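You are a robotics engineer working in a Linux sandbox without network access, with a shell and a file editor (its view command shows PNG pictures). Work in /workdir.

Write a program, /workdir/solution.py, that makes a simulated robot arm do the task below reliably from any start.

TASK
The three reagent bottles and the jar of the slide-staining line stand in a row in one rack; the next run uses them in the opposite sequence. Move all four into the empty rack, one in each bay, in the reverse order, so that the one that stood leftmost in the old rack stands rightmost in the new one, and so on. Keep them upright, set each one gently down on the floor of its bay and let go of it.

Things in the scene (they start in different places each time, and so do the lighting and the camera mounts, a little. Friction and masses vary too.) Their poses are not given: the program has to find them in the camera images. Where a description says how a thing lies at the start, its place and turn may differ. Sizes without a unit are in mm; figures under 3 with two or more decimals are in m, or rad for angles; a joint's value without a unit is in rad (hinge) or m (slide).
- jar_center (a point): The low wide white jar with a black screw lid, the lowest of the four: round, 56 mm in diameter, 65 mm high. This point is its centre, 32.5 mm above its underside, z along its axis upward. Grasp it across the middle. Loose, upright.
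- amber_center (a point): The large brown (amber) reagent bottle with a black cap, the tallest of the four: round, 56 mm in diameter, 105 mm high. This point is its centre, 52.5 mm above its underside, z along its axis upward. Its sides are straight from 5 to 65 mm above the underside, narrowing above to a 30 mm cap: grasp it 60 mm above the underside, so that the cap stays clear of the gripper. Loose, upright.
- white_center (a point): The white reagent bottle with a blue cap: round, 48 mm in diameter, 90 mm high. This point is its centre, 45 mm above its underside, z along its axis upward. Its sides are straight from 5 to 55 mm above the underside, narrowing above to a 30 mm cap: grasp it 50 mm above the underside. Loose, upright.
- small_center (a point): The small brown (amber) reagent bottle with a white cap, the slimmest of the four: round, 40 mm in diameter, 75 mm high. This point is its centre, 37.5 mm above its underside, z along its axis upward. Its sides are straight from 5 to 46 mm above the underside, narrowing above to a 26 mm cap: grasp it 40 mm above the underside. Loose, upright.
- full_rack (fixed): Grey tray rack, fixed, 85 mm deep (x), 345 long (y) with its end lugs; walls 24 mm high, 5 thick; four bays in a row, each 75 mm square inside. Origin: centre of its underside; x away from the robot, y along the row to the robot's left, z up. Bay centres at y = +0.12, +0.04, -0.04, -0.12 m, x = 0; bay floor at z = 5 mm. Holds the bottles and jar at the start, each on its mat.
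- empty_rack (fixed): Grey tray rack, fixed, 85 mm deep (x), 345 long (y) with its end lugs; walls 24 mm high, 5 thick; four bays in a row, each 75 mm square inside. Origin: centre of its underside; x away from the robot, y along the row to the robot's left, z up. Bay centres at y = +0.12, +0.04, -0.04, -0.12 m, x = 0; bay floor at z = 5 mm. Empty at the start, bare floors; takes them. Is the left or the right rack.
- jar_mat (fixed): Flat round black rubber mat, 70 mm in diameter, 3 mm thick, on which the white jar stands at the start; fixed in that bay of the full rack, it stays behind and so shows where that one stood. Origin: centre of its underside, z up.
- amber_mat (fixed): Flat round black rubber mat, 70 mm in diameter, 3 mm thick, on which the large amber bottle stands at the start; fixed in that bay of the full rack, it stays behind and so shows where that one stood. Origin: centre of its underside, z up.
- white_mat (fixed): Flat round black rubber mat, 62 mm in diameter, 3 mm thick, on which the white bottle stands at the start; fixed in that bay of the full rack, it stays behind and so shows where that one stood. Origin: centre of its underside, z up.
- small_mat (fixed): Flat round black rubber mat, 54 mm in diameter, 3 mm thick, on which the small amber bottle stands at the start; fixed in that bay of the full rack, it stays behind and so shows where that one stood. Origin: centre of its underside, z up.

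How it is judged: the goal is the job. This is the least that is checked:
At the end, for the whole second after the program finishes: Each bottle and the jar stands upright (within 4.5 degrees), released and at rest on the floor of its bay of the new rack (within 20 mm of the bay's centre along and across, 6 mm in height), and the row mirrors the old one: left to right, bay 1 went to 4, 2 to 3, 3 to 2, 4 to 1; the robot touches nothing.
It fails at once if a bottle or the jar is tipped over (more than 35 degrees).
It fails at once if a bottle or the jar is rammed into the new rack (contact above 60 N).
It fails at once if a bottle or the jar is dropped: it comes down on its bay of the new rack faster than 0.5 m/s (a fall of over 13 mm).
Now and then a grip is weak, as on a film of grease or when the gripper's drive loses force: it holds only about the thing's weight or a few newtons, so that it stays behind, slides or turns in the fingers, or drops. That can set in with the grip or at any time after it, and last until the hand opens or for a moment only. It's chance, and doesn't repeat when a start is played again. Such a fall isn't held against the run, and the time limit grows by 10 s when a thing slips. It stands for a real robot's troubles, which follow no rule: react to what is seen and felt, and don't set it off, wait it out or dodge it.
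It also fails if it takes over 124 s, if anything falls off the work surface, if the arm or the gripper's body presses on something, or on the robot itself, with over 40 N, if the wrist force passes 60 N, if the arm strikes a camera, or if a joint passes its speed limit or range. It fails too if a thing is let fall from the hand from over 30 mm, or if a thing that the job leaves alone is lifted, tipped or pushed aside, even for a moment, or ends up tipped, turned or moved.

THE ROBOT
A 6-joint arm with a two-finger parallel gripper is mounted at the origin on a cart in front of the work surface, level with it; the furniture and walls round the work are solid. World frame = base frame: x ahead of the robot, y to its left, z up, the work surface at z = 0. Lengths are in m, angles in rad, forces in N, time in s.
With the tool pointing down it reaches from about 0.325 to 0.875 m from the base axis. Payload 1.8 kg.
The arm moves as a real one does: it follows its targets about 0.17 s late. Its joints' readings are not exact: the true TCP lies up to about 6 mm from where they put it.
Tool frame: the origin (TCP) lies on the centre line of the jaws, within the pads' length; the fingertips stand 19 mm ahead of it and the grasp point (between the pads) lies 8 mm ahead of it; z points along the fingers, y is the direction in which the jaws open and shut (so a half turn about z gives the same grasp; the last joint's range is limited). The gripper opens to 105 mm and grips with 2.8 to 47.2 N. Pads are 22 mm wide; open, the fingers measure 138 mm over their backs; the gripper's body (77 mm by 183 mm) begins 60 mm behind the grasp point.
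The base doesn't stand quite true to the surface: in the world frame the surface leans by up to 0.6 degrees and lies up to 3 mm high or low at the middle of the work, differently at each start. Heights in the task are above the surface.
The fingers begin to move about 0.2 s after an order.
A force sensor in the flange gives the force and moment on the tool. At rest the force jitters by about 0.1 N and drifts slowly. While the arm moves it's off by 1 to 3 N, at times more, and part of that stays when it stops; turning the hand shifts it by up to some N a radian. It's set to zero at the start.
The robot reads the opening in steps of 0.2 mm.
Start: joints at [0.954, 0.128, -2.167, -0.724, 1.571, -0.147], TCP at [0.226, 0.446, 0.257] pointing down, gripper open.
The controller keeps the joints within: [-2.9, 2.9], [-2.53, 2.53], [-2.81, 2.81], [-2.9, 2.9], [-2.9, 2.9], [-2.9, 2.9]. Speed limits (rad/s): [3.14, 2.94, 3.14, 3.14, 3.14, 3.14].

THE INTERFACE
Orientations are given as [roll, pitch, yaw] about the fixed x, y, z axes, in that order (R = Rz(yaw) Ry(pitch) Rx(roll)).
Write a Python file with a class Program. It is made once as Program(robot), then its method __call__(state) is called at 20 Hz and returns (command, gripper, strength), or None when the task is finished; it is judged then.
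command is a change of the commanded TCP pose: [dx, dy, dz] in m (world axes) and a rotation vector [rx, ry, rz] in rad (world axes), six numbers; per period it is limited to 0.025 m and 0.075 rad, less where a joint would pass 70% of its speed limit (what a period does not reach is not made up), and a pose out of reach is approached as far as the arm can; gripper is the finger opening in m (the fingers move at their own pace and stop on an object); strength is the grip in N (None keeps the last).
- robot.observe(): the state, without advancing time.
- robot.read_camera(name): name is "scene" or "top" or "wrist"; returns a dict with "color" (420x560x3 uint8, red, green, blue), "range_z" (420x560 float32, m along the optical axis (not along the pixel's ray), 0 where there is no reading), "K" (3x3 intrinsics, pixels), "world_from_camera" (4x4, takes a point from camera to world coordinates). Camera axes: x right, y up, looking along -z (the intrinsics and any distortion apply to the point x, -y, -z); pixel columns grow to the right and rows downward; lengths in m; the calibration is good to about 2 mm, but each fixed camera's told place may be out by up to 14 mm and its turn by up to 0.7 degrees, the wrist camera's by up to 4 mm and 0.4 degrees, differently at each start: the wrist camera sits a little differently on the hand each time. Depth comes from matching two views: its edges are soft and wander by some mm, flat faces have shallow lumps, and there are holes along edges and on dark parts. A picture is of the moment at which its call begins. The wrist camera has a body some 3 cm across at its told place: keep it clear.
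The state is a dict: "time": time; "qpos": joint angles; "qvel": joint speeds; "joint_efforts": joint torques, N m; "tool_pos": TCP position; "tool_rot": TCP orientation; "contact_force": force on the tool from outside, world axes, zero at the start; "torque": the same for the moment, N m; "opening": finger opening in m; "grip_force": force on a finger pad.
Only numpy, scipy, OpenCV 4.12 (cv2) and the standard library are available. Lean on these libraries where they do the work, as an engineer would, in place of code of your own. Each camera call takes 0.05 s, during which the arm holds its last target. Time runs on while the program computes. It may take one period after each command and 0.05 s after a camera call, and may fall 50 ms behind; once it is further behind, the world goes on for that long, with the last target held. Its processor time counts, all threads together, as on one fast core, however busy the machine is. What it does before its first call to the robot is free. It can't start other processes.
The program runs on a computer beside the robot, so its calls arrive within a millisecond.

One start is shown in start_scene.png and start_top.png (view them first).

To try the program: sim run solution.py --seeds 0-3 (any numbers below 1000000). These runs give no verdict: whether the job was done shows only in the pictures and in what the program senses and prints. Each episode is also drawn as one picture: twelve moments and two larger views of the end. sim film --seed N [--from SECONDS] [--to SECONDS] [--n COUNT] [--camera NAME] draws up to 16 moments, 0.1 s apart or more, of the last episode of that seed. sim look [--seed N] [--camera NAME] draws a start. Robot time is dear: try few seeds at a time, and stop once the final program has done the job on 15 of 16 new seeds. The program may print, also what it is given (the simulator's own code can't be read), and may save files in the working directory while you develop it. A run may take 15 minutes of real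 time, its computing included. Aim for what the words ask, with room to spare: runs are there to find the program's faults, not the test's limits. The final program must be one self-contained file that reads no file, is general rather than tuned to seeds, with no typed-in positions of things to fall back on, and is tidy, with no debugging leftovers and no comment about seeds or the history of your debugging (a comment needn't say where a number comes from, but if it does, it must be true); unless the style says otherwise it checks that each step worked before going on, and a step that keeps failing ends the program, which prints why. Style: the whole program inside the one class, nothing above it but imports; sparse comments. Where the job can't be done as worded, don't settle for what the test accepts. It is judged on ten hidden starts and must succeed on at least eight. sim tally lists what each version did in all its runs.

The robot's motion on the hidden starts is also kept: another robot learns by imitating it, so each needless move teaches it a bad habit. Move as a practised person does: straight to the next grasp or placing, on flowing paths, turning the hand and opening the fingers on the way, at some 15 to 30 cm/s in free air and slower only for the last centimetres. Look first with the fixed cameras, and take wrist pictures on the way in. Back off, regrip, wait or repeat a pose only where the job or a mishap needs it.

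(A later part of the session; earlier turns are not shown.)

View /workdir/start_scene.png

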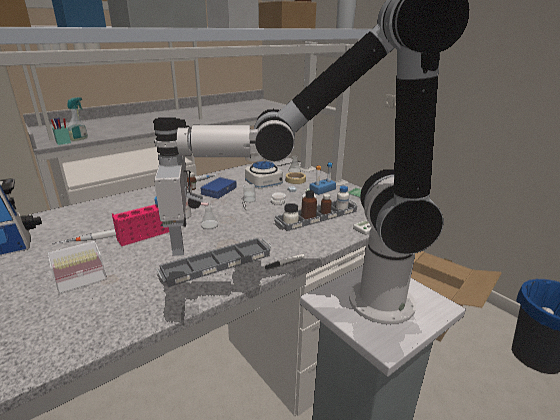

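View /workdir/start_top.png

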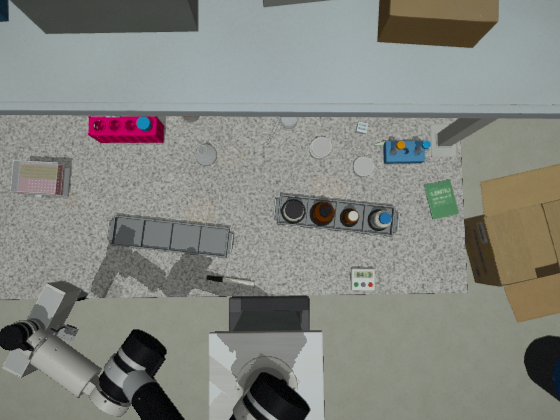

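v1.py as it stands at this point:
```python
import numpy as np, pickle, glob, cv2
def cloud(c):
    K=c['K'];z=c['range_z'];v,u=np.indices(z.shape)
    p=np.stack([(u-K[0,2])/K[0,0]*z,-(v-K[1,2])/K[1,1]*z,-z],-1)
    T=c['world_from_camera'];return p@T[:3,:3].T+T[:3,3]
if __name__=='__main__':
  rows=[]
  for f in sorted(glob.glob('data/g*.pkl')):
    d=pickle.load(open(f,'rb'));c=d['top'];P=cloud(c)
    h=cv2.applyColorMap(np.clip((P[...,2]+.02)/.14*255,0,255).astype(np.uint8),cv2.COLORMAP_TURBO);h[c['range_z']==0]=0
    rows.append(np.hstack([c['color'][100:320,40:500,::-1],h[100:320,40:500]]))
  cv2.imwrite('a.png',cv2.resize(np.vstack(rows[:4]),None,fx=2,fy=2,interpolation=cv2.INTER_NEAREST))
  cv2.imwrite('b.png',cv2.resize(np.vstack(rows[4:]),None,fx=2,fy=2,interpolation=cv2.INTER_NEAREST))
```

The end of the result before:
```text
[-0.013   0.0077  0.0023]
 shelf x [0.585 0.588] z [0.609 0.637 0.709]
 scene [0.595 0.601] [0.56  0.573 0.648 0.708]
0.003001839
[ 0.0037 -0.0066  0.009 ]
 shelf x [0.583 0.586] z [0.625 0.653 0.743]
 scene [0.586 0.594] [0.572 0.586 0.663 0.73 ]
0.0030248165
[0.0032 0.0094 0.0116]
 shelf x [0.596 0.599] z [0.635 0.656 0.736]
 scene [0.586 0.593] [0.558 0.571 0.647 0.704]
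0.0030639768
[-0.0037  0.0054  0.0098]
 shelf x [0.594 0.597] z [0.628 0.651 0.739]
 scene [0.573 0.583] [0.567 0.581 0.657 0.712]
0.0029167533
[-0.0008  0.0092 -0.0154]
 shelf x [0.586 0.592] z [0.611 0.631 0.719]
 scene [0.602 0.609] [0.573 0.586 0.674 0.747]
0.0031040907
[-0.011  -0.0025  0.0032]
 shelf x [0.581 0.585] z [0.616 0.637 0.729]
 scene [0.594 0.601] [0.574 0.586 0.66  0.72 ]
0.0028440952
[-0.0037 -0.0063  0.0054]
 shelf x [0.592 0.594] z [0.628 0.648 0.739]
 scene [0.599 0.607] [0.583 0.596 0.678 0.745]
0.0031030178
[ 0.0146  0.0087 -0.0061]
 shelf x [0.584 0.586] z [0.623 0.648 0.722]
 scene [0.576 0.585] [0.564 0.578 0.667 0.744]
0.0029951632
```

```bash
cd /workdir; cat > v3.py <<'E'
from v1 import *
img=np.zeros((1000,1800,3),np.uint8)
for f in sorted(glob.glob('data/g*.pkl'))[:1]:
  d=pickle.load(open(f,'rb'))
  for n in ('scene','top'):
    c=d[n];m=c['range_z']>0;P=cloud(c)[m];col=c['color'][m][:,::-1]
    a=.954; r=P[:,0]*np.cos(a)+P[:,1]*np.sin(a); t=-P[:,0]*np.sin(a)+P[:,1]*np.cos(a)
    k=(abs(t)<.22)&(r>-.15)&(r<.7)&(P[:,2]>0)&(P[:,2]<.99)
    img[(999-P[k,2]*1000).astype(int),((r[k]+.15)*1000).astype(int)]=(255,255,255) if n=='scene' else (0,255,255)
    k=(abs(P[:,1])<.45)&(P[:,0]>.3)&(P[:,0]<1.1)&(P[:,2]>0)&(P[:,2]<.99)
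    img[(999-P[k,2]*1000).astype(int),((P[k,0]-.3)*1000+900).astype(int)]=(255,255,255) if n=='scene' else (0,255,255)
for z in range(0,1000,100): cv2.line(img,(0,999-z),(1800,999-z),(90,40,40)); cv2.putText(img,str(z),(0,995-z),0,.5,(0,255,0))
for x in range(50,900,100): cv2.line(img,(x,0),(x,999),(90,40,40)); cv2.putText(img,str(x-150),(x,15),0,.5,(0,255,0))
for x in range(900,1800,100): cv2.line(img,(x,0),(x,999),(90,40,40)); cv2.putText(img,str(x-600),(x,15),0,.5,(0,255,0))
cv2.imwrite('a.png',img)
E
python3 v3.py
```

View /workdir/a.png

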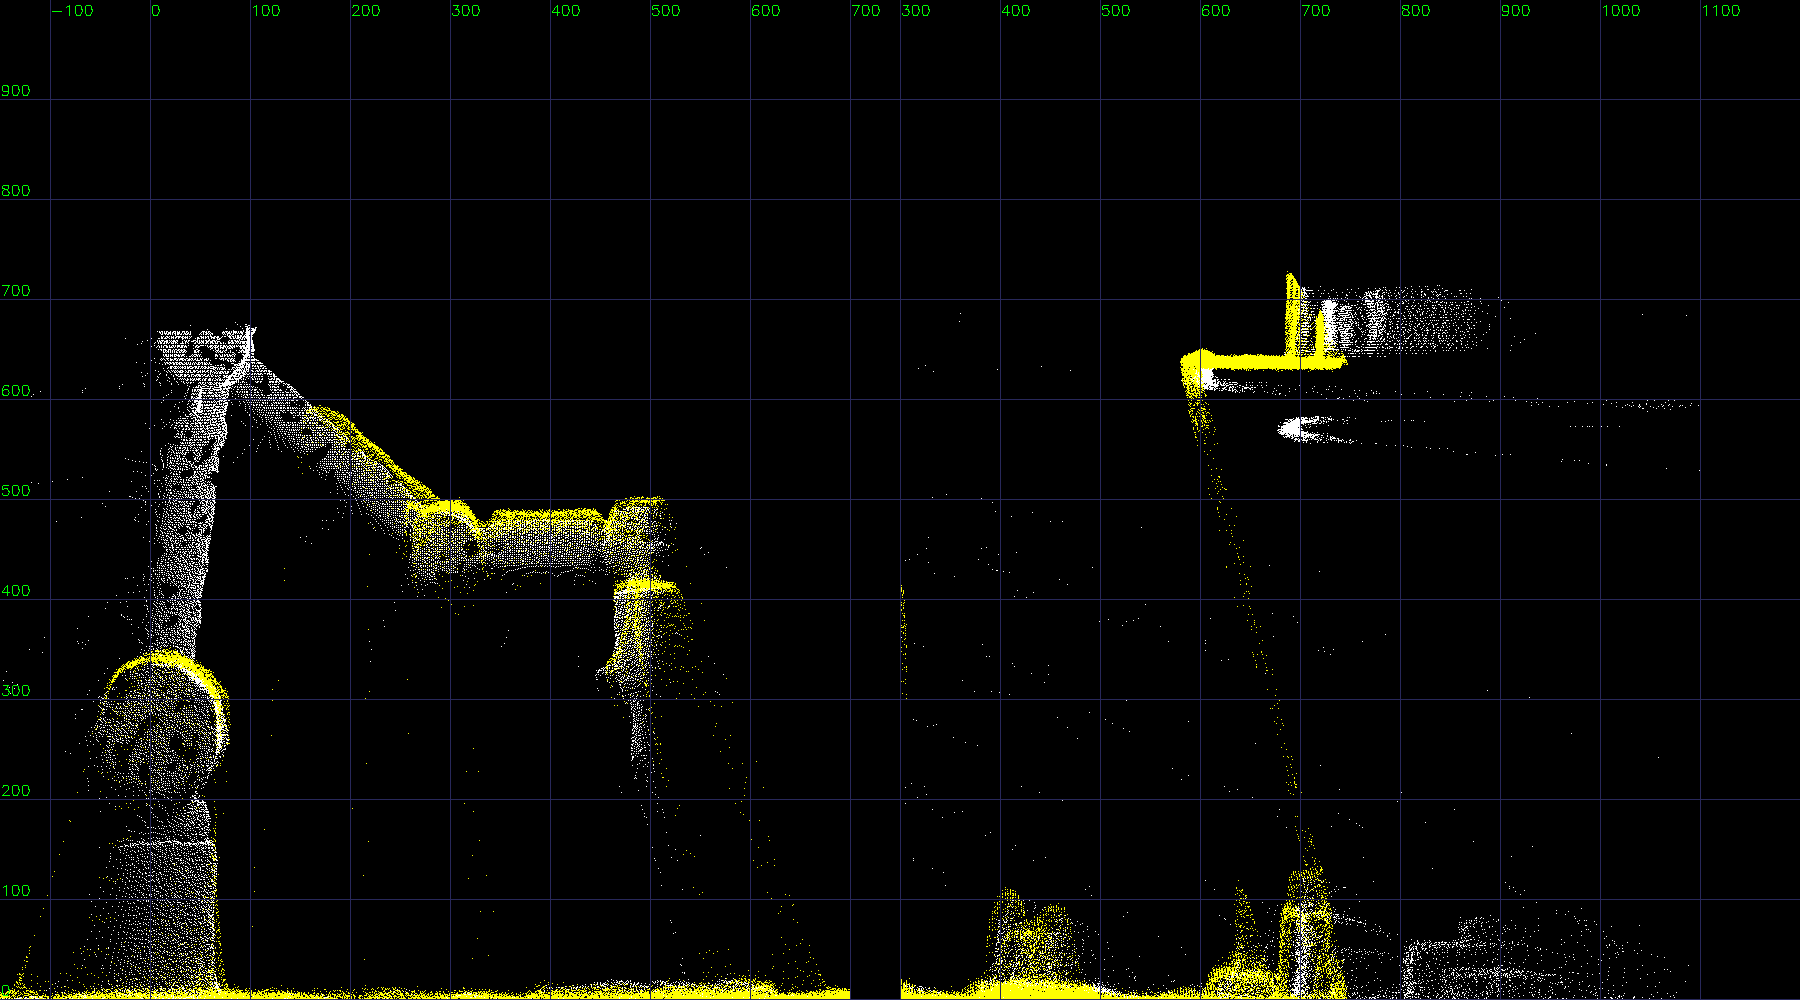

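```bash
cd /workdir; cat > v4.py <<'E'
from v1 import *
import time
from scipy import ndimage
cv2.setNumThreads(1)
def plane(P):
    q=P[(abs(P[:,2])<.04)]
    keep=np.ones(len(q),bool)
    A=np.c_[q[:,:2],np.ones(len(q))]
    for tol in (.015,.008,.005,.004):
        c=np.linalg.lstsq(A[keep],q[keep,2],rcond=None)[0]; keep=abs(A@c-q[:,2])<tol
    return c
G=.004;O=np.array([.24,-.62]);N=(140,310)
ims=[]
for f in sorted(glob.glob('data/g*.pkl')):
    d=pickle.load(open(f,'rb'));c=d['top'];t=time.process_time();P=cloud(c)[c['range_z']>0]
    ij=np.round((P[:,:2]-O)/G).astype(int);k=(ij>=0).all(1)&(ij<N).all(1)&(P[:,2]>-.04)&(P[:,2]<.2)
    P=P[k];ij=ij[k];pl=plane(P[::5]);h=P[:,2]-P[:,:2]@pl[:2]-pl[2]
    idx=ij[:,0]*N[1]+ij[:,1];n=np.bincount(idx,minlength=N[0]*N[1]).reshape(N);H=np.bincount(idx,h,N[0]*N[1]).reshape(N)/np.maximum(n,1)
    near=ndimage.distance_transform_edt(n==0,return_distances=False,return_indices=True);H=H[tuple(near)]
    L=np.clip(H,-.004,.013).astype(np.float32)
    a,b=np.mgrid[-22:23,-52:53]*G
    S=[];angs=np.radians(np.arange(-24,25,2))
    for an in angs:
        x=a*np.cos(an)+b*np.sin(an);y=-a*np.sin(an)+b*np.cos(an)
        e=np.maximum(abs(x)-.04,abs(y)-.163)
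        ring=np.exp(-(e/.005)**2);out=np.exp(-((e-.018)/.006)**2)
        S.append(cv2.filter2D(L,-1,(ring/ring.sum()-out/out.sum()).astype(np.float32)))
    S=np.array(S);im=cv2.applyColorMap(np.clip((H+.005)/.05*255,0,255).astype(np.uint8),cv2.COLORMAP_TURBO);im=cv2.resize(im,None,fx=3,fy=3)
    for r in range(3):
        k,i,j=np.unravel_index(S.argmax(),S.shape);sc=S[k,i,j];S[:,max(i-20,0):i+21,max(j-70,0):j+71]=-1
        an=angs[k];p=O+G*np.array([i,j]);hs=[]
        for y in (.12,.04,-.04,-.12):
            q=(p+y*np.array([-np.sin(an),np.cos(an)])-O)/G;qi=np.round(q).astype(int)
            w=H[qi[0]-4:qi[0]+5,qi[1]-4:qi[1]+5]
            hs.append(np.percentile(w,85) if w.size else 0)
            if r<2: cv2.circle(im,(int(q[1]*3+1),int(q[0]*3+1)),28,(255,255,255))
        print(round(sc*1000,1),p.round(3),round(np.degrees(an)),np.round(hs,3))
    print(time.process_time()-t);ims.append(im[::-1,::-1])
cv2.imwrite('a.png',np.hstack([np.vstack(ims[:4]),np.vstack(ims[4:])]))
E
python3 v4.py
```

View /workdir/a.png

```text
8.4 [ 0.432 -0.16 ] 10 [0.109 0.072 0.081 0.095]
8.2 [0.444 0.26 ] -2 [0.006 0.007 0.009 0.004]
4.7 [0.244 0.568] -2 [0 0 0 0]
0.18917947899999998
9.0 [0.424 0.16 ] -8 [0.008 0.007 0.012 0.006]
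8.9 [ 0.424 -0.26 ] 2 [0.075 0.076 0.111 0.092]
5.4 [0.584 0.528] 0 [0.    0.088 0.003 0.004]
0.07492819300000009
8.7 [ 0.432 -0.224] -10 [0.005 0.008 0.006 0.011]
8.6 [0.424 0.292] -10 [0.093 0.072 0.079 0.109]
4.6 [0.756 0.456] -4 [0.005 0.06  0.086 0.111]
0.07207567700000006
9.0 [0.484 0.204] -12 [0.074 0.094 0.111 0.077]
8.9 [ 0.492 -0.196] 4 [0.006 0.008 0.005 0.009]
5.7 [0.76  0.452] -6 [0.018 0.061 0.089 0.115]
0.07352655499999994
9.1 [0.592 0.2  ] -10 [0.007 0.004 0.005 0.006]
8.7 [ 0.428 -0.196] -6 [0.097 0.08  0.112 0.072]
5.3 [ 0.672 -0.484] 18 [0.092 0.089 0.191 0.142]
0.06938935899999987
9.1 [0.58  0.196] -10 [0.075 0.093 0.109 0.075]
8.8 [ 0.4   -0.224] -8 [0.007 0.009 0.007 0.008]
5.0 [0.732 0.34 ] -2 [0.076 0.095 0.132 0.009]
0.07082706800000005
9.5 [0.504 0.24 ] -2 [0.074 0.111 0.077 0.098]
8.5 [ 0.428 -0.232] -4 [0.007 0.002 0.007 0.007]
5.3 [ 0.796 -0.62 ] -22 [0.    0.016 0.011 0.034]
0.06912572999999989
9.4 [0.592 0.176] 8 [0.004 0.006 0.01  0.006]
9.1 [ 0.4   -0.224] -6 [0.115 0.083 0.075 0.094]
5.2 [0.26  0.616] -8 [0.    0.    0.153 0.   ]
0.06927298000000004
```

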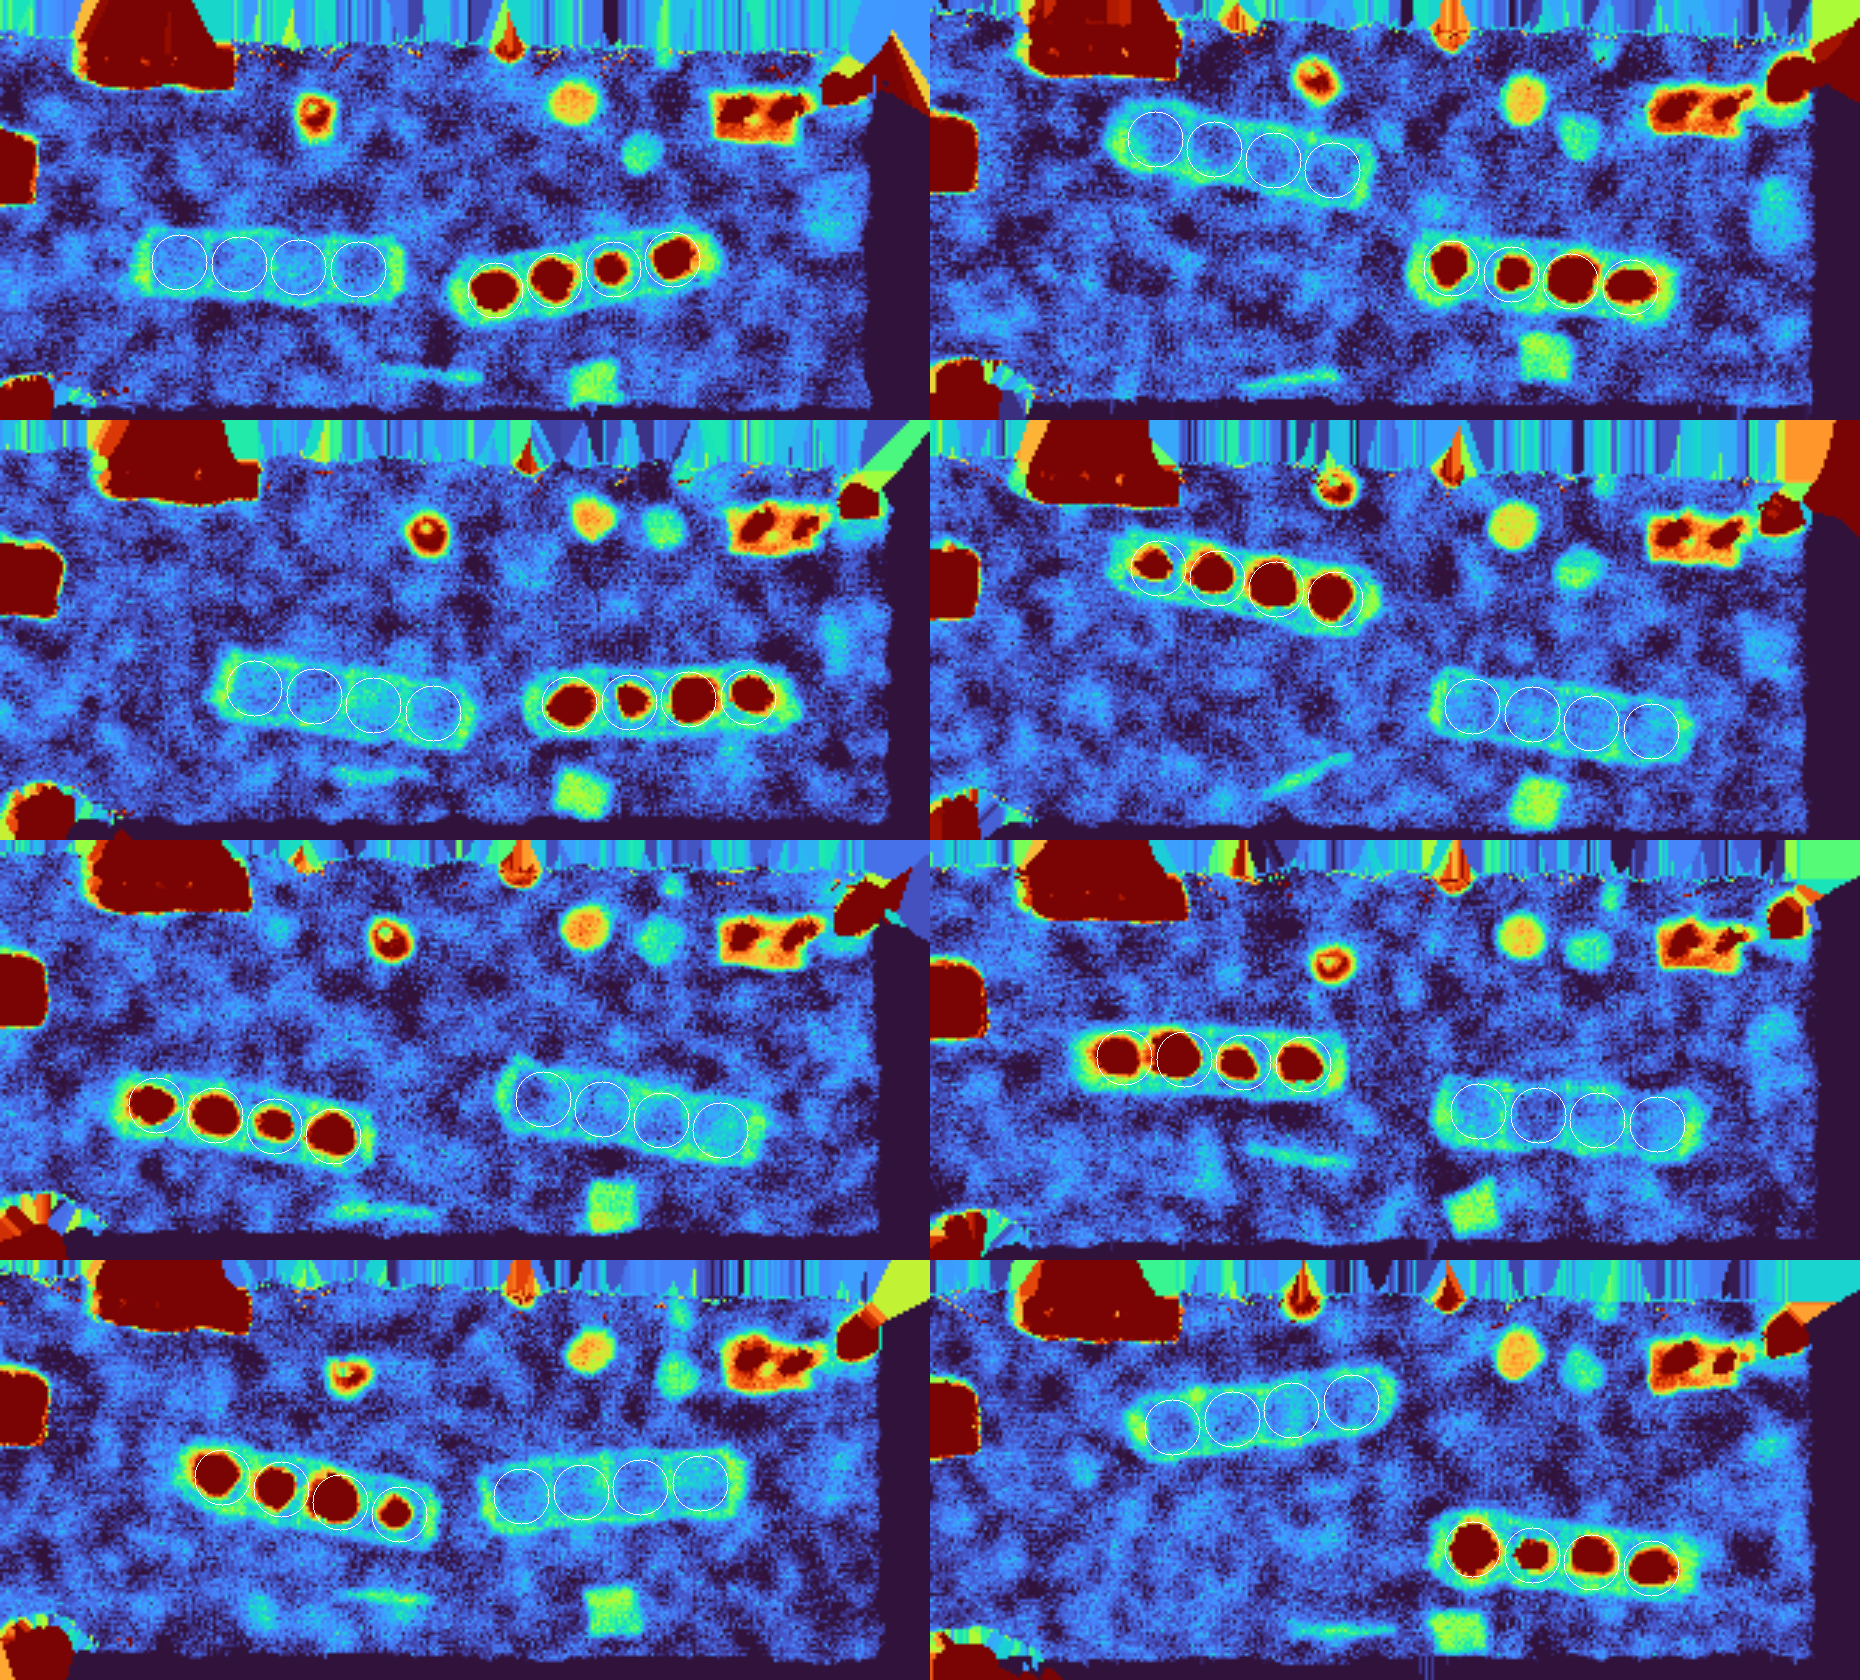

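```bash
cd /workdir; cat > fly.py <<'E'
import numpy as np, pickle, time
from scipy.spatial.transform import Rotation as R
class Program:
    def __init__(s, robot):
        s.r=robot; s.g=s.run(); s.log=[]; s.pics=[]
    def __call__(s, st):
        s.st=st; s.log.append((st,getattr(s,'p',None)))
        return next(s.g,None)
    def go(s,p,yaw,every=6):
        p0=s.p.copy();y0=s.yaw;T=max(np.linalg.norm(p-p0)/.17,.6);t0=s.st['time'];k=0
        while True:
            u=min((s.st['time']+.05-t0)/T,1);w=u*u*(3-2*u)
            q=p0+(p-p0)*w;y=y0+(yaw-y0)*w
            c=np.r_[q-s.p,0,0,y-s.yaw];s.p=q;s.yaw=y
            yield c,.105,None
            k+=1
            if k%every==0: s.pics.append((s.st,s.r.read_camera('wrist')))
            if u>=1:break
    def wait(s,n):
        for i in range(n): yield np.zeros(6),.105,None
        s.pics.append((s.st,s.r.read_camera('wrist')))
    def run(s):
        s.p=s.st['tool_pos'].copy();s.yaw=s.st['tool_rot'][2]
        top=s.r.read_camera('top')
        yield from s.go(np.array([.444,.26,.2]),1.57-.035)
        yield from s.wait(10)
        yield from s.go(np.array([.444,.26,.12]),1.57-.035)
        yield from s.wait(10)
        yield from s.go(np.array([.444,.1,.2]),1.57)
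        yield from s.go(np.array([.439,-.2,.18]),1.57+.17)
        yield from s.wait(10)
        yield from s.go(np.array([.425,-.12,.145]),1.57+.17)
        yield from s.wait(10)
        pickle.dump((top,s.pics,s.log),open('data/fly.pkl','wb'))
E
sim run fly.py --seeds 1; cat > v5.py <<'E'
from v1 import *
top,pics,log=pickle.load(open('data/fly.pkl','rb'))
ims=[]
for i,(st,c) in enumerate(pics):
    P=cloud(c);h=cv2.applyColorMap(np.clip((P[...,2]+.01)/.13*255,0,255).astype(np.uint8),cv2.COLORMAP_TURBO);h[c['range_z']==0]=0
    im=np.hstack([c['color'][...,::-1],h]);cv2.putText(im,f"{i} {st['tool_pos'].round(3)} {np.abs(st['qvel']).max():.2f}",(5,410),0,.6,(0,255,0));ims.append(im)
    print(i,st['time'],st['tool_pos'].round(3),np.abs(st['qvel']).max().round(2))
pickle.dump(ims,open('data/ims.pkl','wb'))
for st,p in log[1:70:2]: print(round(st['time'],2),st['tool_pos'].round(4),p.round(4),st['contact_force'].round(1))
E
python3 v5.py
```

```text
seed 1: ran (9.4 s)
  peaks (forces smoothed over 0.04 s; joint_speed as a share of its limit): {'wrist_N': 1.67, 'joint_speed': 0.32}
seed 1 drawn, picture: /workdir/pics/film_9_1.png
1 run
0 0.35 [0.234 0.442 0.257] 0.35
1 0.7 [0.277 0.406 0.248] 0.81
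2 1.05 [0.341 0.353 0.234] 0.93
3 1.4 [0.399 0.298 0.213] 0.73
4 1.75 [0.436 0.266 0.203] 0.25
5 2.3 [0.444 0.261 0.201] 0.0
6 2.65 [0.45  0.263 0.188] 0.59
7 3.4 [0.445 0.261 0.122] 0.01
8 3.75 [0.444 0.245 0.126] 0.33
9 4.1 [0.445 0.179 0.162] 0.57
10 4.45 [0.446 0.114 0.196] 0.3
11 4.85 [0.444 0.094 0.199] 0.22
12 5.2 [0.442 0.045 0.195] 0.6
13 5.55 [ 0.441 -0.036  0.194] 0.75
14 5.9 [ 0.435 -0.119  0.185] 0.62
15 6.25 [ 0.435 -0.18   0.181] 0.3
16 6.9 [ 0.439 -0.199  0.181] 0.0
17 7.25 [ 0.438 -0.185  0.176] 0.41
18 8.05 [ 0.425 -0.12   0.146] 0.01
0.1 [0.226  0.4454 0.2566] [0.2266 0.4449 0.2564] [ 0.3 -0.   0.1]
0.2 [0.226  0.4454 0.2566] [0.2342 0.4384 0.2545] [-0.6  0.2 -0.3]
0.3 [0.23   0.4436 0.2568] [0.2437 0.4304 0.252 ] [-0.8  0.4 -0.3]
0.45 [0.2432 0.4346 0.2549] [0.256  0.4199 0.2488] [-0.   0.3  0.3]
0.55 [0.2524 0.427  0.2527] [0.2789 0.4005 0.2429] [-0.5  2.1  1. ]
0.65 [0.2686 0.4136 0.2496] [0.2962 0.3857 0.2384] [ 0.3  0.9 -0.9]
0.8 [0.2945 0.3921 0.2455] [0.3146 0.3701 0.2336] [ 0.9 -0.2  0.1]
0.9 [0.3091 0.38   0.2421] [0.343  0.3459 0.2262] [-0.5  1.9  0.3]
1.0 [0.3304 0.3625 0.2369] [0.3618 0.3299 0.2213] [0.7 0.4 1.2]
1.15 [0.3599 0.3371 0.2284] [0.3799 0.3145 0.2166] [ 0.8  0.3 -1.2]
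1.25 [0.3741 0.3242 0.224 ] [0.4045 0.2936 0.2102] [0.5 1.9 0.7]
1.35 [0.3909 0.3068 0.217 ] [0.4185 0.2817 0.2066] [1.4 1.2 0.5]
1.5 [0.4127 0.2858 0.2085] [0.4299 0.272  0.2037] [ 1.8  0.9 -0.4]
1.6 [0.4225 0.2774 0.206 ] [0.4412 0.2624 0.2007] [ 0.5  2.8 -0.9]
1.7 [0.4327 0.2691 0.2039] [0.4439 0.26   0.2   ] [ 1.3  1.3 -0.1]
1.85 [0.4406 0.2624 0.2014] [0.444 0.26  0.2  ] [1.7 2.  0.7]
1.95 [0.4425 0.2614 0.2013] [0.444 0.26  0.2  ] [ 1.8  2.1 -0. ]
2.05 [0.4432 0.2611 0.2014] [0.444 0.26  0.2  ] [1.5 2.3 0.4]
2.15 [0.4435 0.261  0.2014] [0.444 0.26  0.2  ] [1.3 2.  0. ]
2.25 [0.4437 0.2609 0.2012] [0.444 0.26  0.2  ] [ 1.4  1.9 -0. ]
2.4 [0.4439 0.2607 0.201 ] [0.444  0.26   0.1984] [1.  2.  0.2]
2.5 [0.4454 0.2613 0.2012] [0.444  0.26   0.1793] [1.  2.  0.4]
2.6 [0.4499 0.2632 0.1959] [0.444 0.26  0.16 ] [1.5 2.2 1.4]
2.75 [0.4494 0.2629 0.1685] [0.444  0.26   0.1407] [1.7 1.5 0.6]
2.85 [0.4493 0.2629 0.1531] [0.444  0.26   0.1216] [1.9 1.7 1. ]
2.95 [0.4493 0.2629 0.1366] [0.444 0.26  0.12 ] [ 0.8  1.6 -0.1]
3.05 [0.4475 0.2621 0.1246] [0.444 0.26  0.12 ] [ 1.6  1.4 -1. ]
3.15 [0.4464 0.2617 0.1223] [0.444 0.26  0.12 ] [1.7 2.  0.3]
3.25 [0.4458 0.2615 0.1222] [0.444 0.26  0.12 ] [ 2.1  2.2 -0.1]
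3.35 [0.4451 0.2612 0.1218] [0.444 0.26  0.12 ] [1.3 1.4 0.3]
3.5 [0.4445 0.261  0.1214] [0.444  0.259  0.1205] [1.7 2.3 0. ]
3.6 [0.4441 0.2595 0.1208] [0.444  0.2449 0.1276] [ 1.8  2.7 -1. ]
3.7 [0.4441 0.2514 0.1231] [0.444  0.2284 0.1358] [ 1.4  2.2 -1.2]
3.85 [0.445  0.2304 0.1359] [0.444  0.2082 0.1459] [ 2.   2.1 -0.3]
3.95 [0.4451 0.2155 0.144 ] [0.444  0.1746 0.1627] [ 0.5  3.  -2.1]
```

```bash
cd /workdir; python3 -c "
import pickle,cv2,numpy as np
i=pickle.load(open('data/ims.pkl','rb'))
cv2.imwrite('a.png',np.hstack([np.vstack([i[k] for k in (2,5,7,9)]),np.vstack([i[k] for k in (13,14,16,18)])]))"
```

View /workdir/a.png

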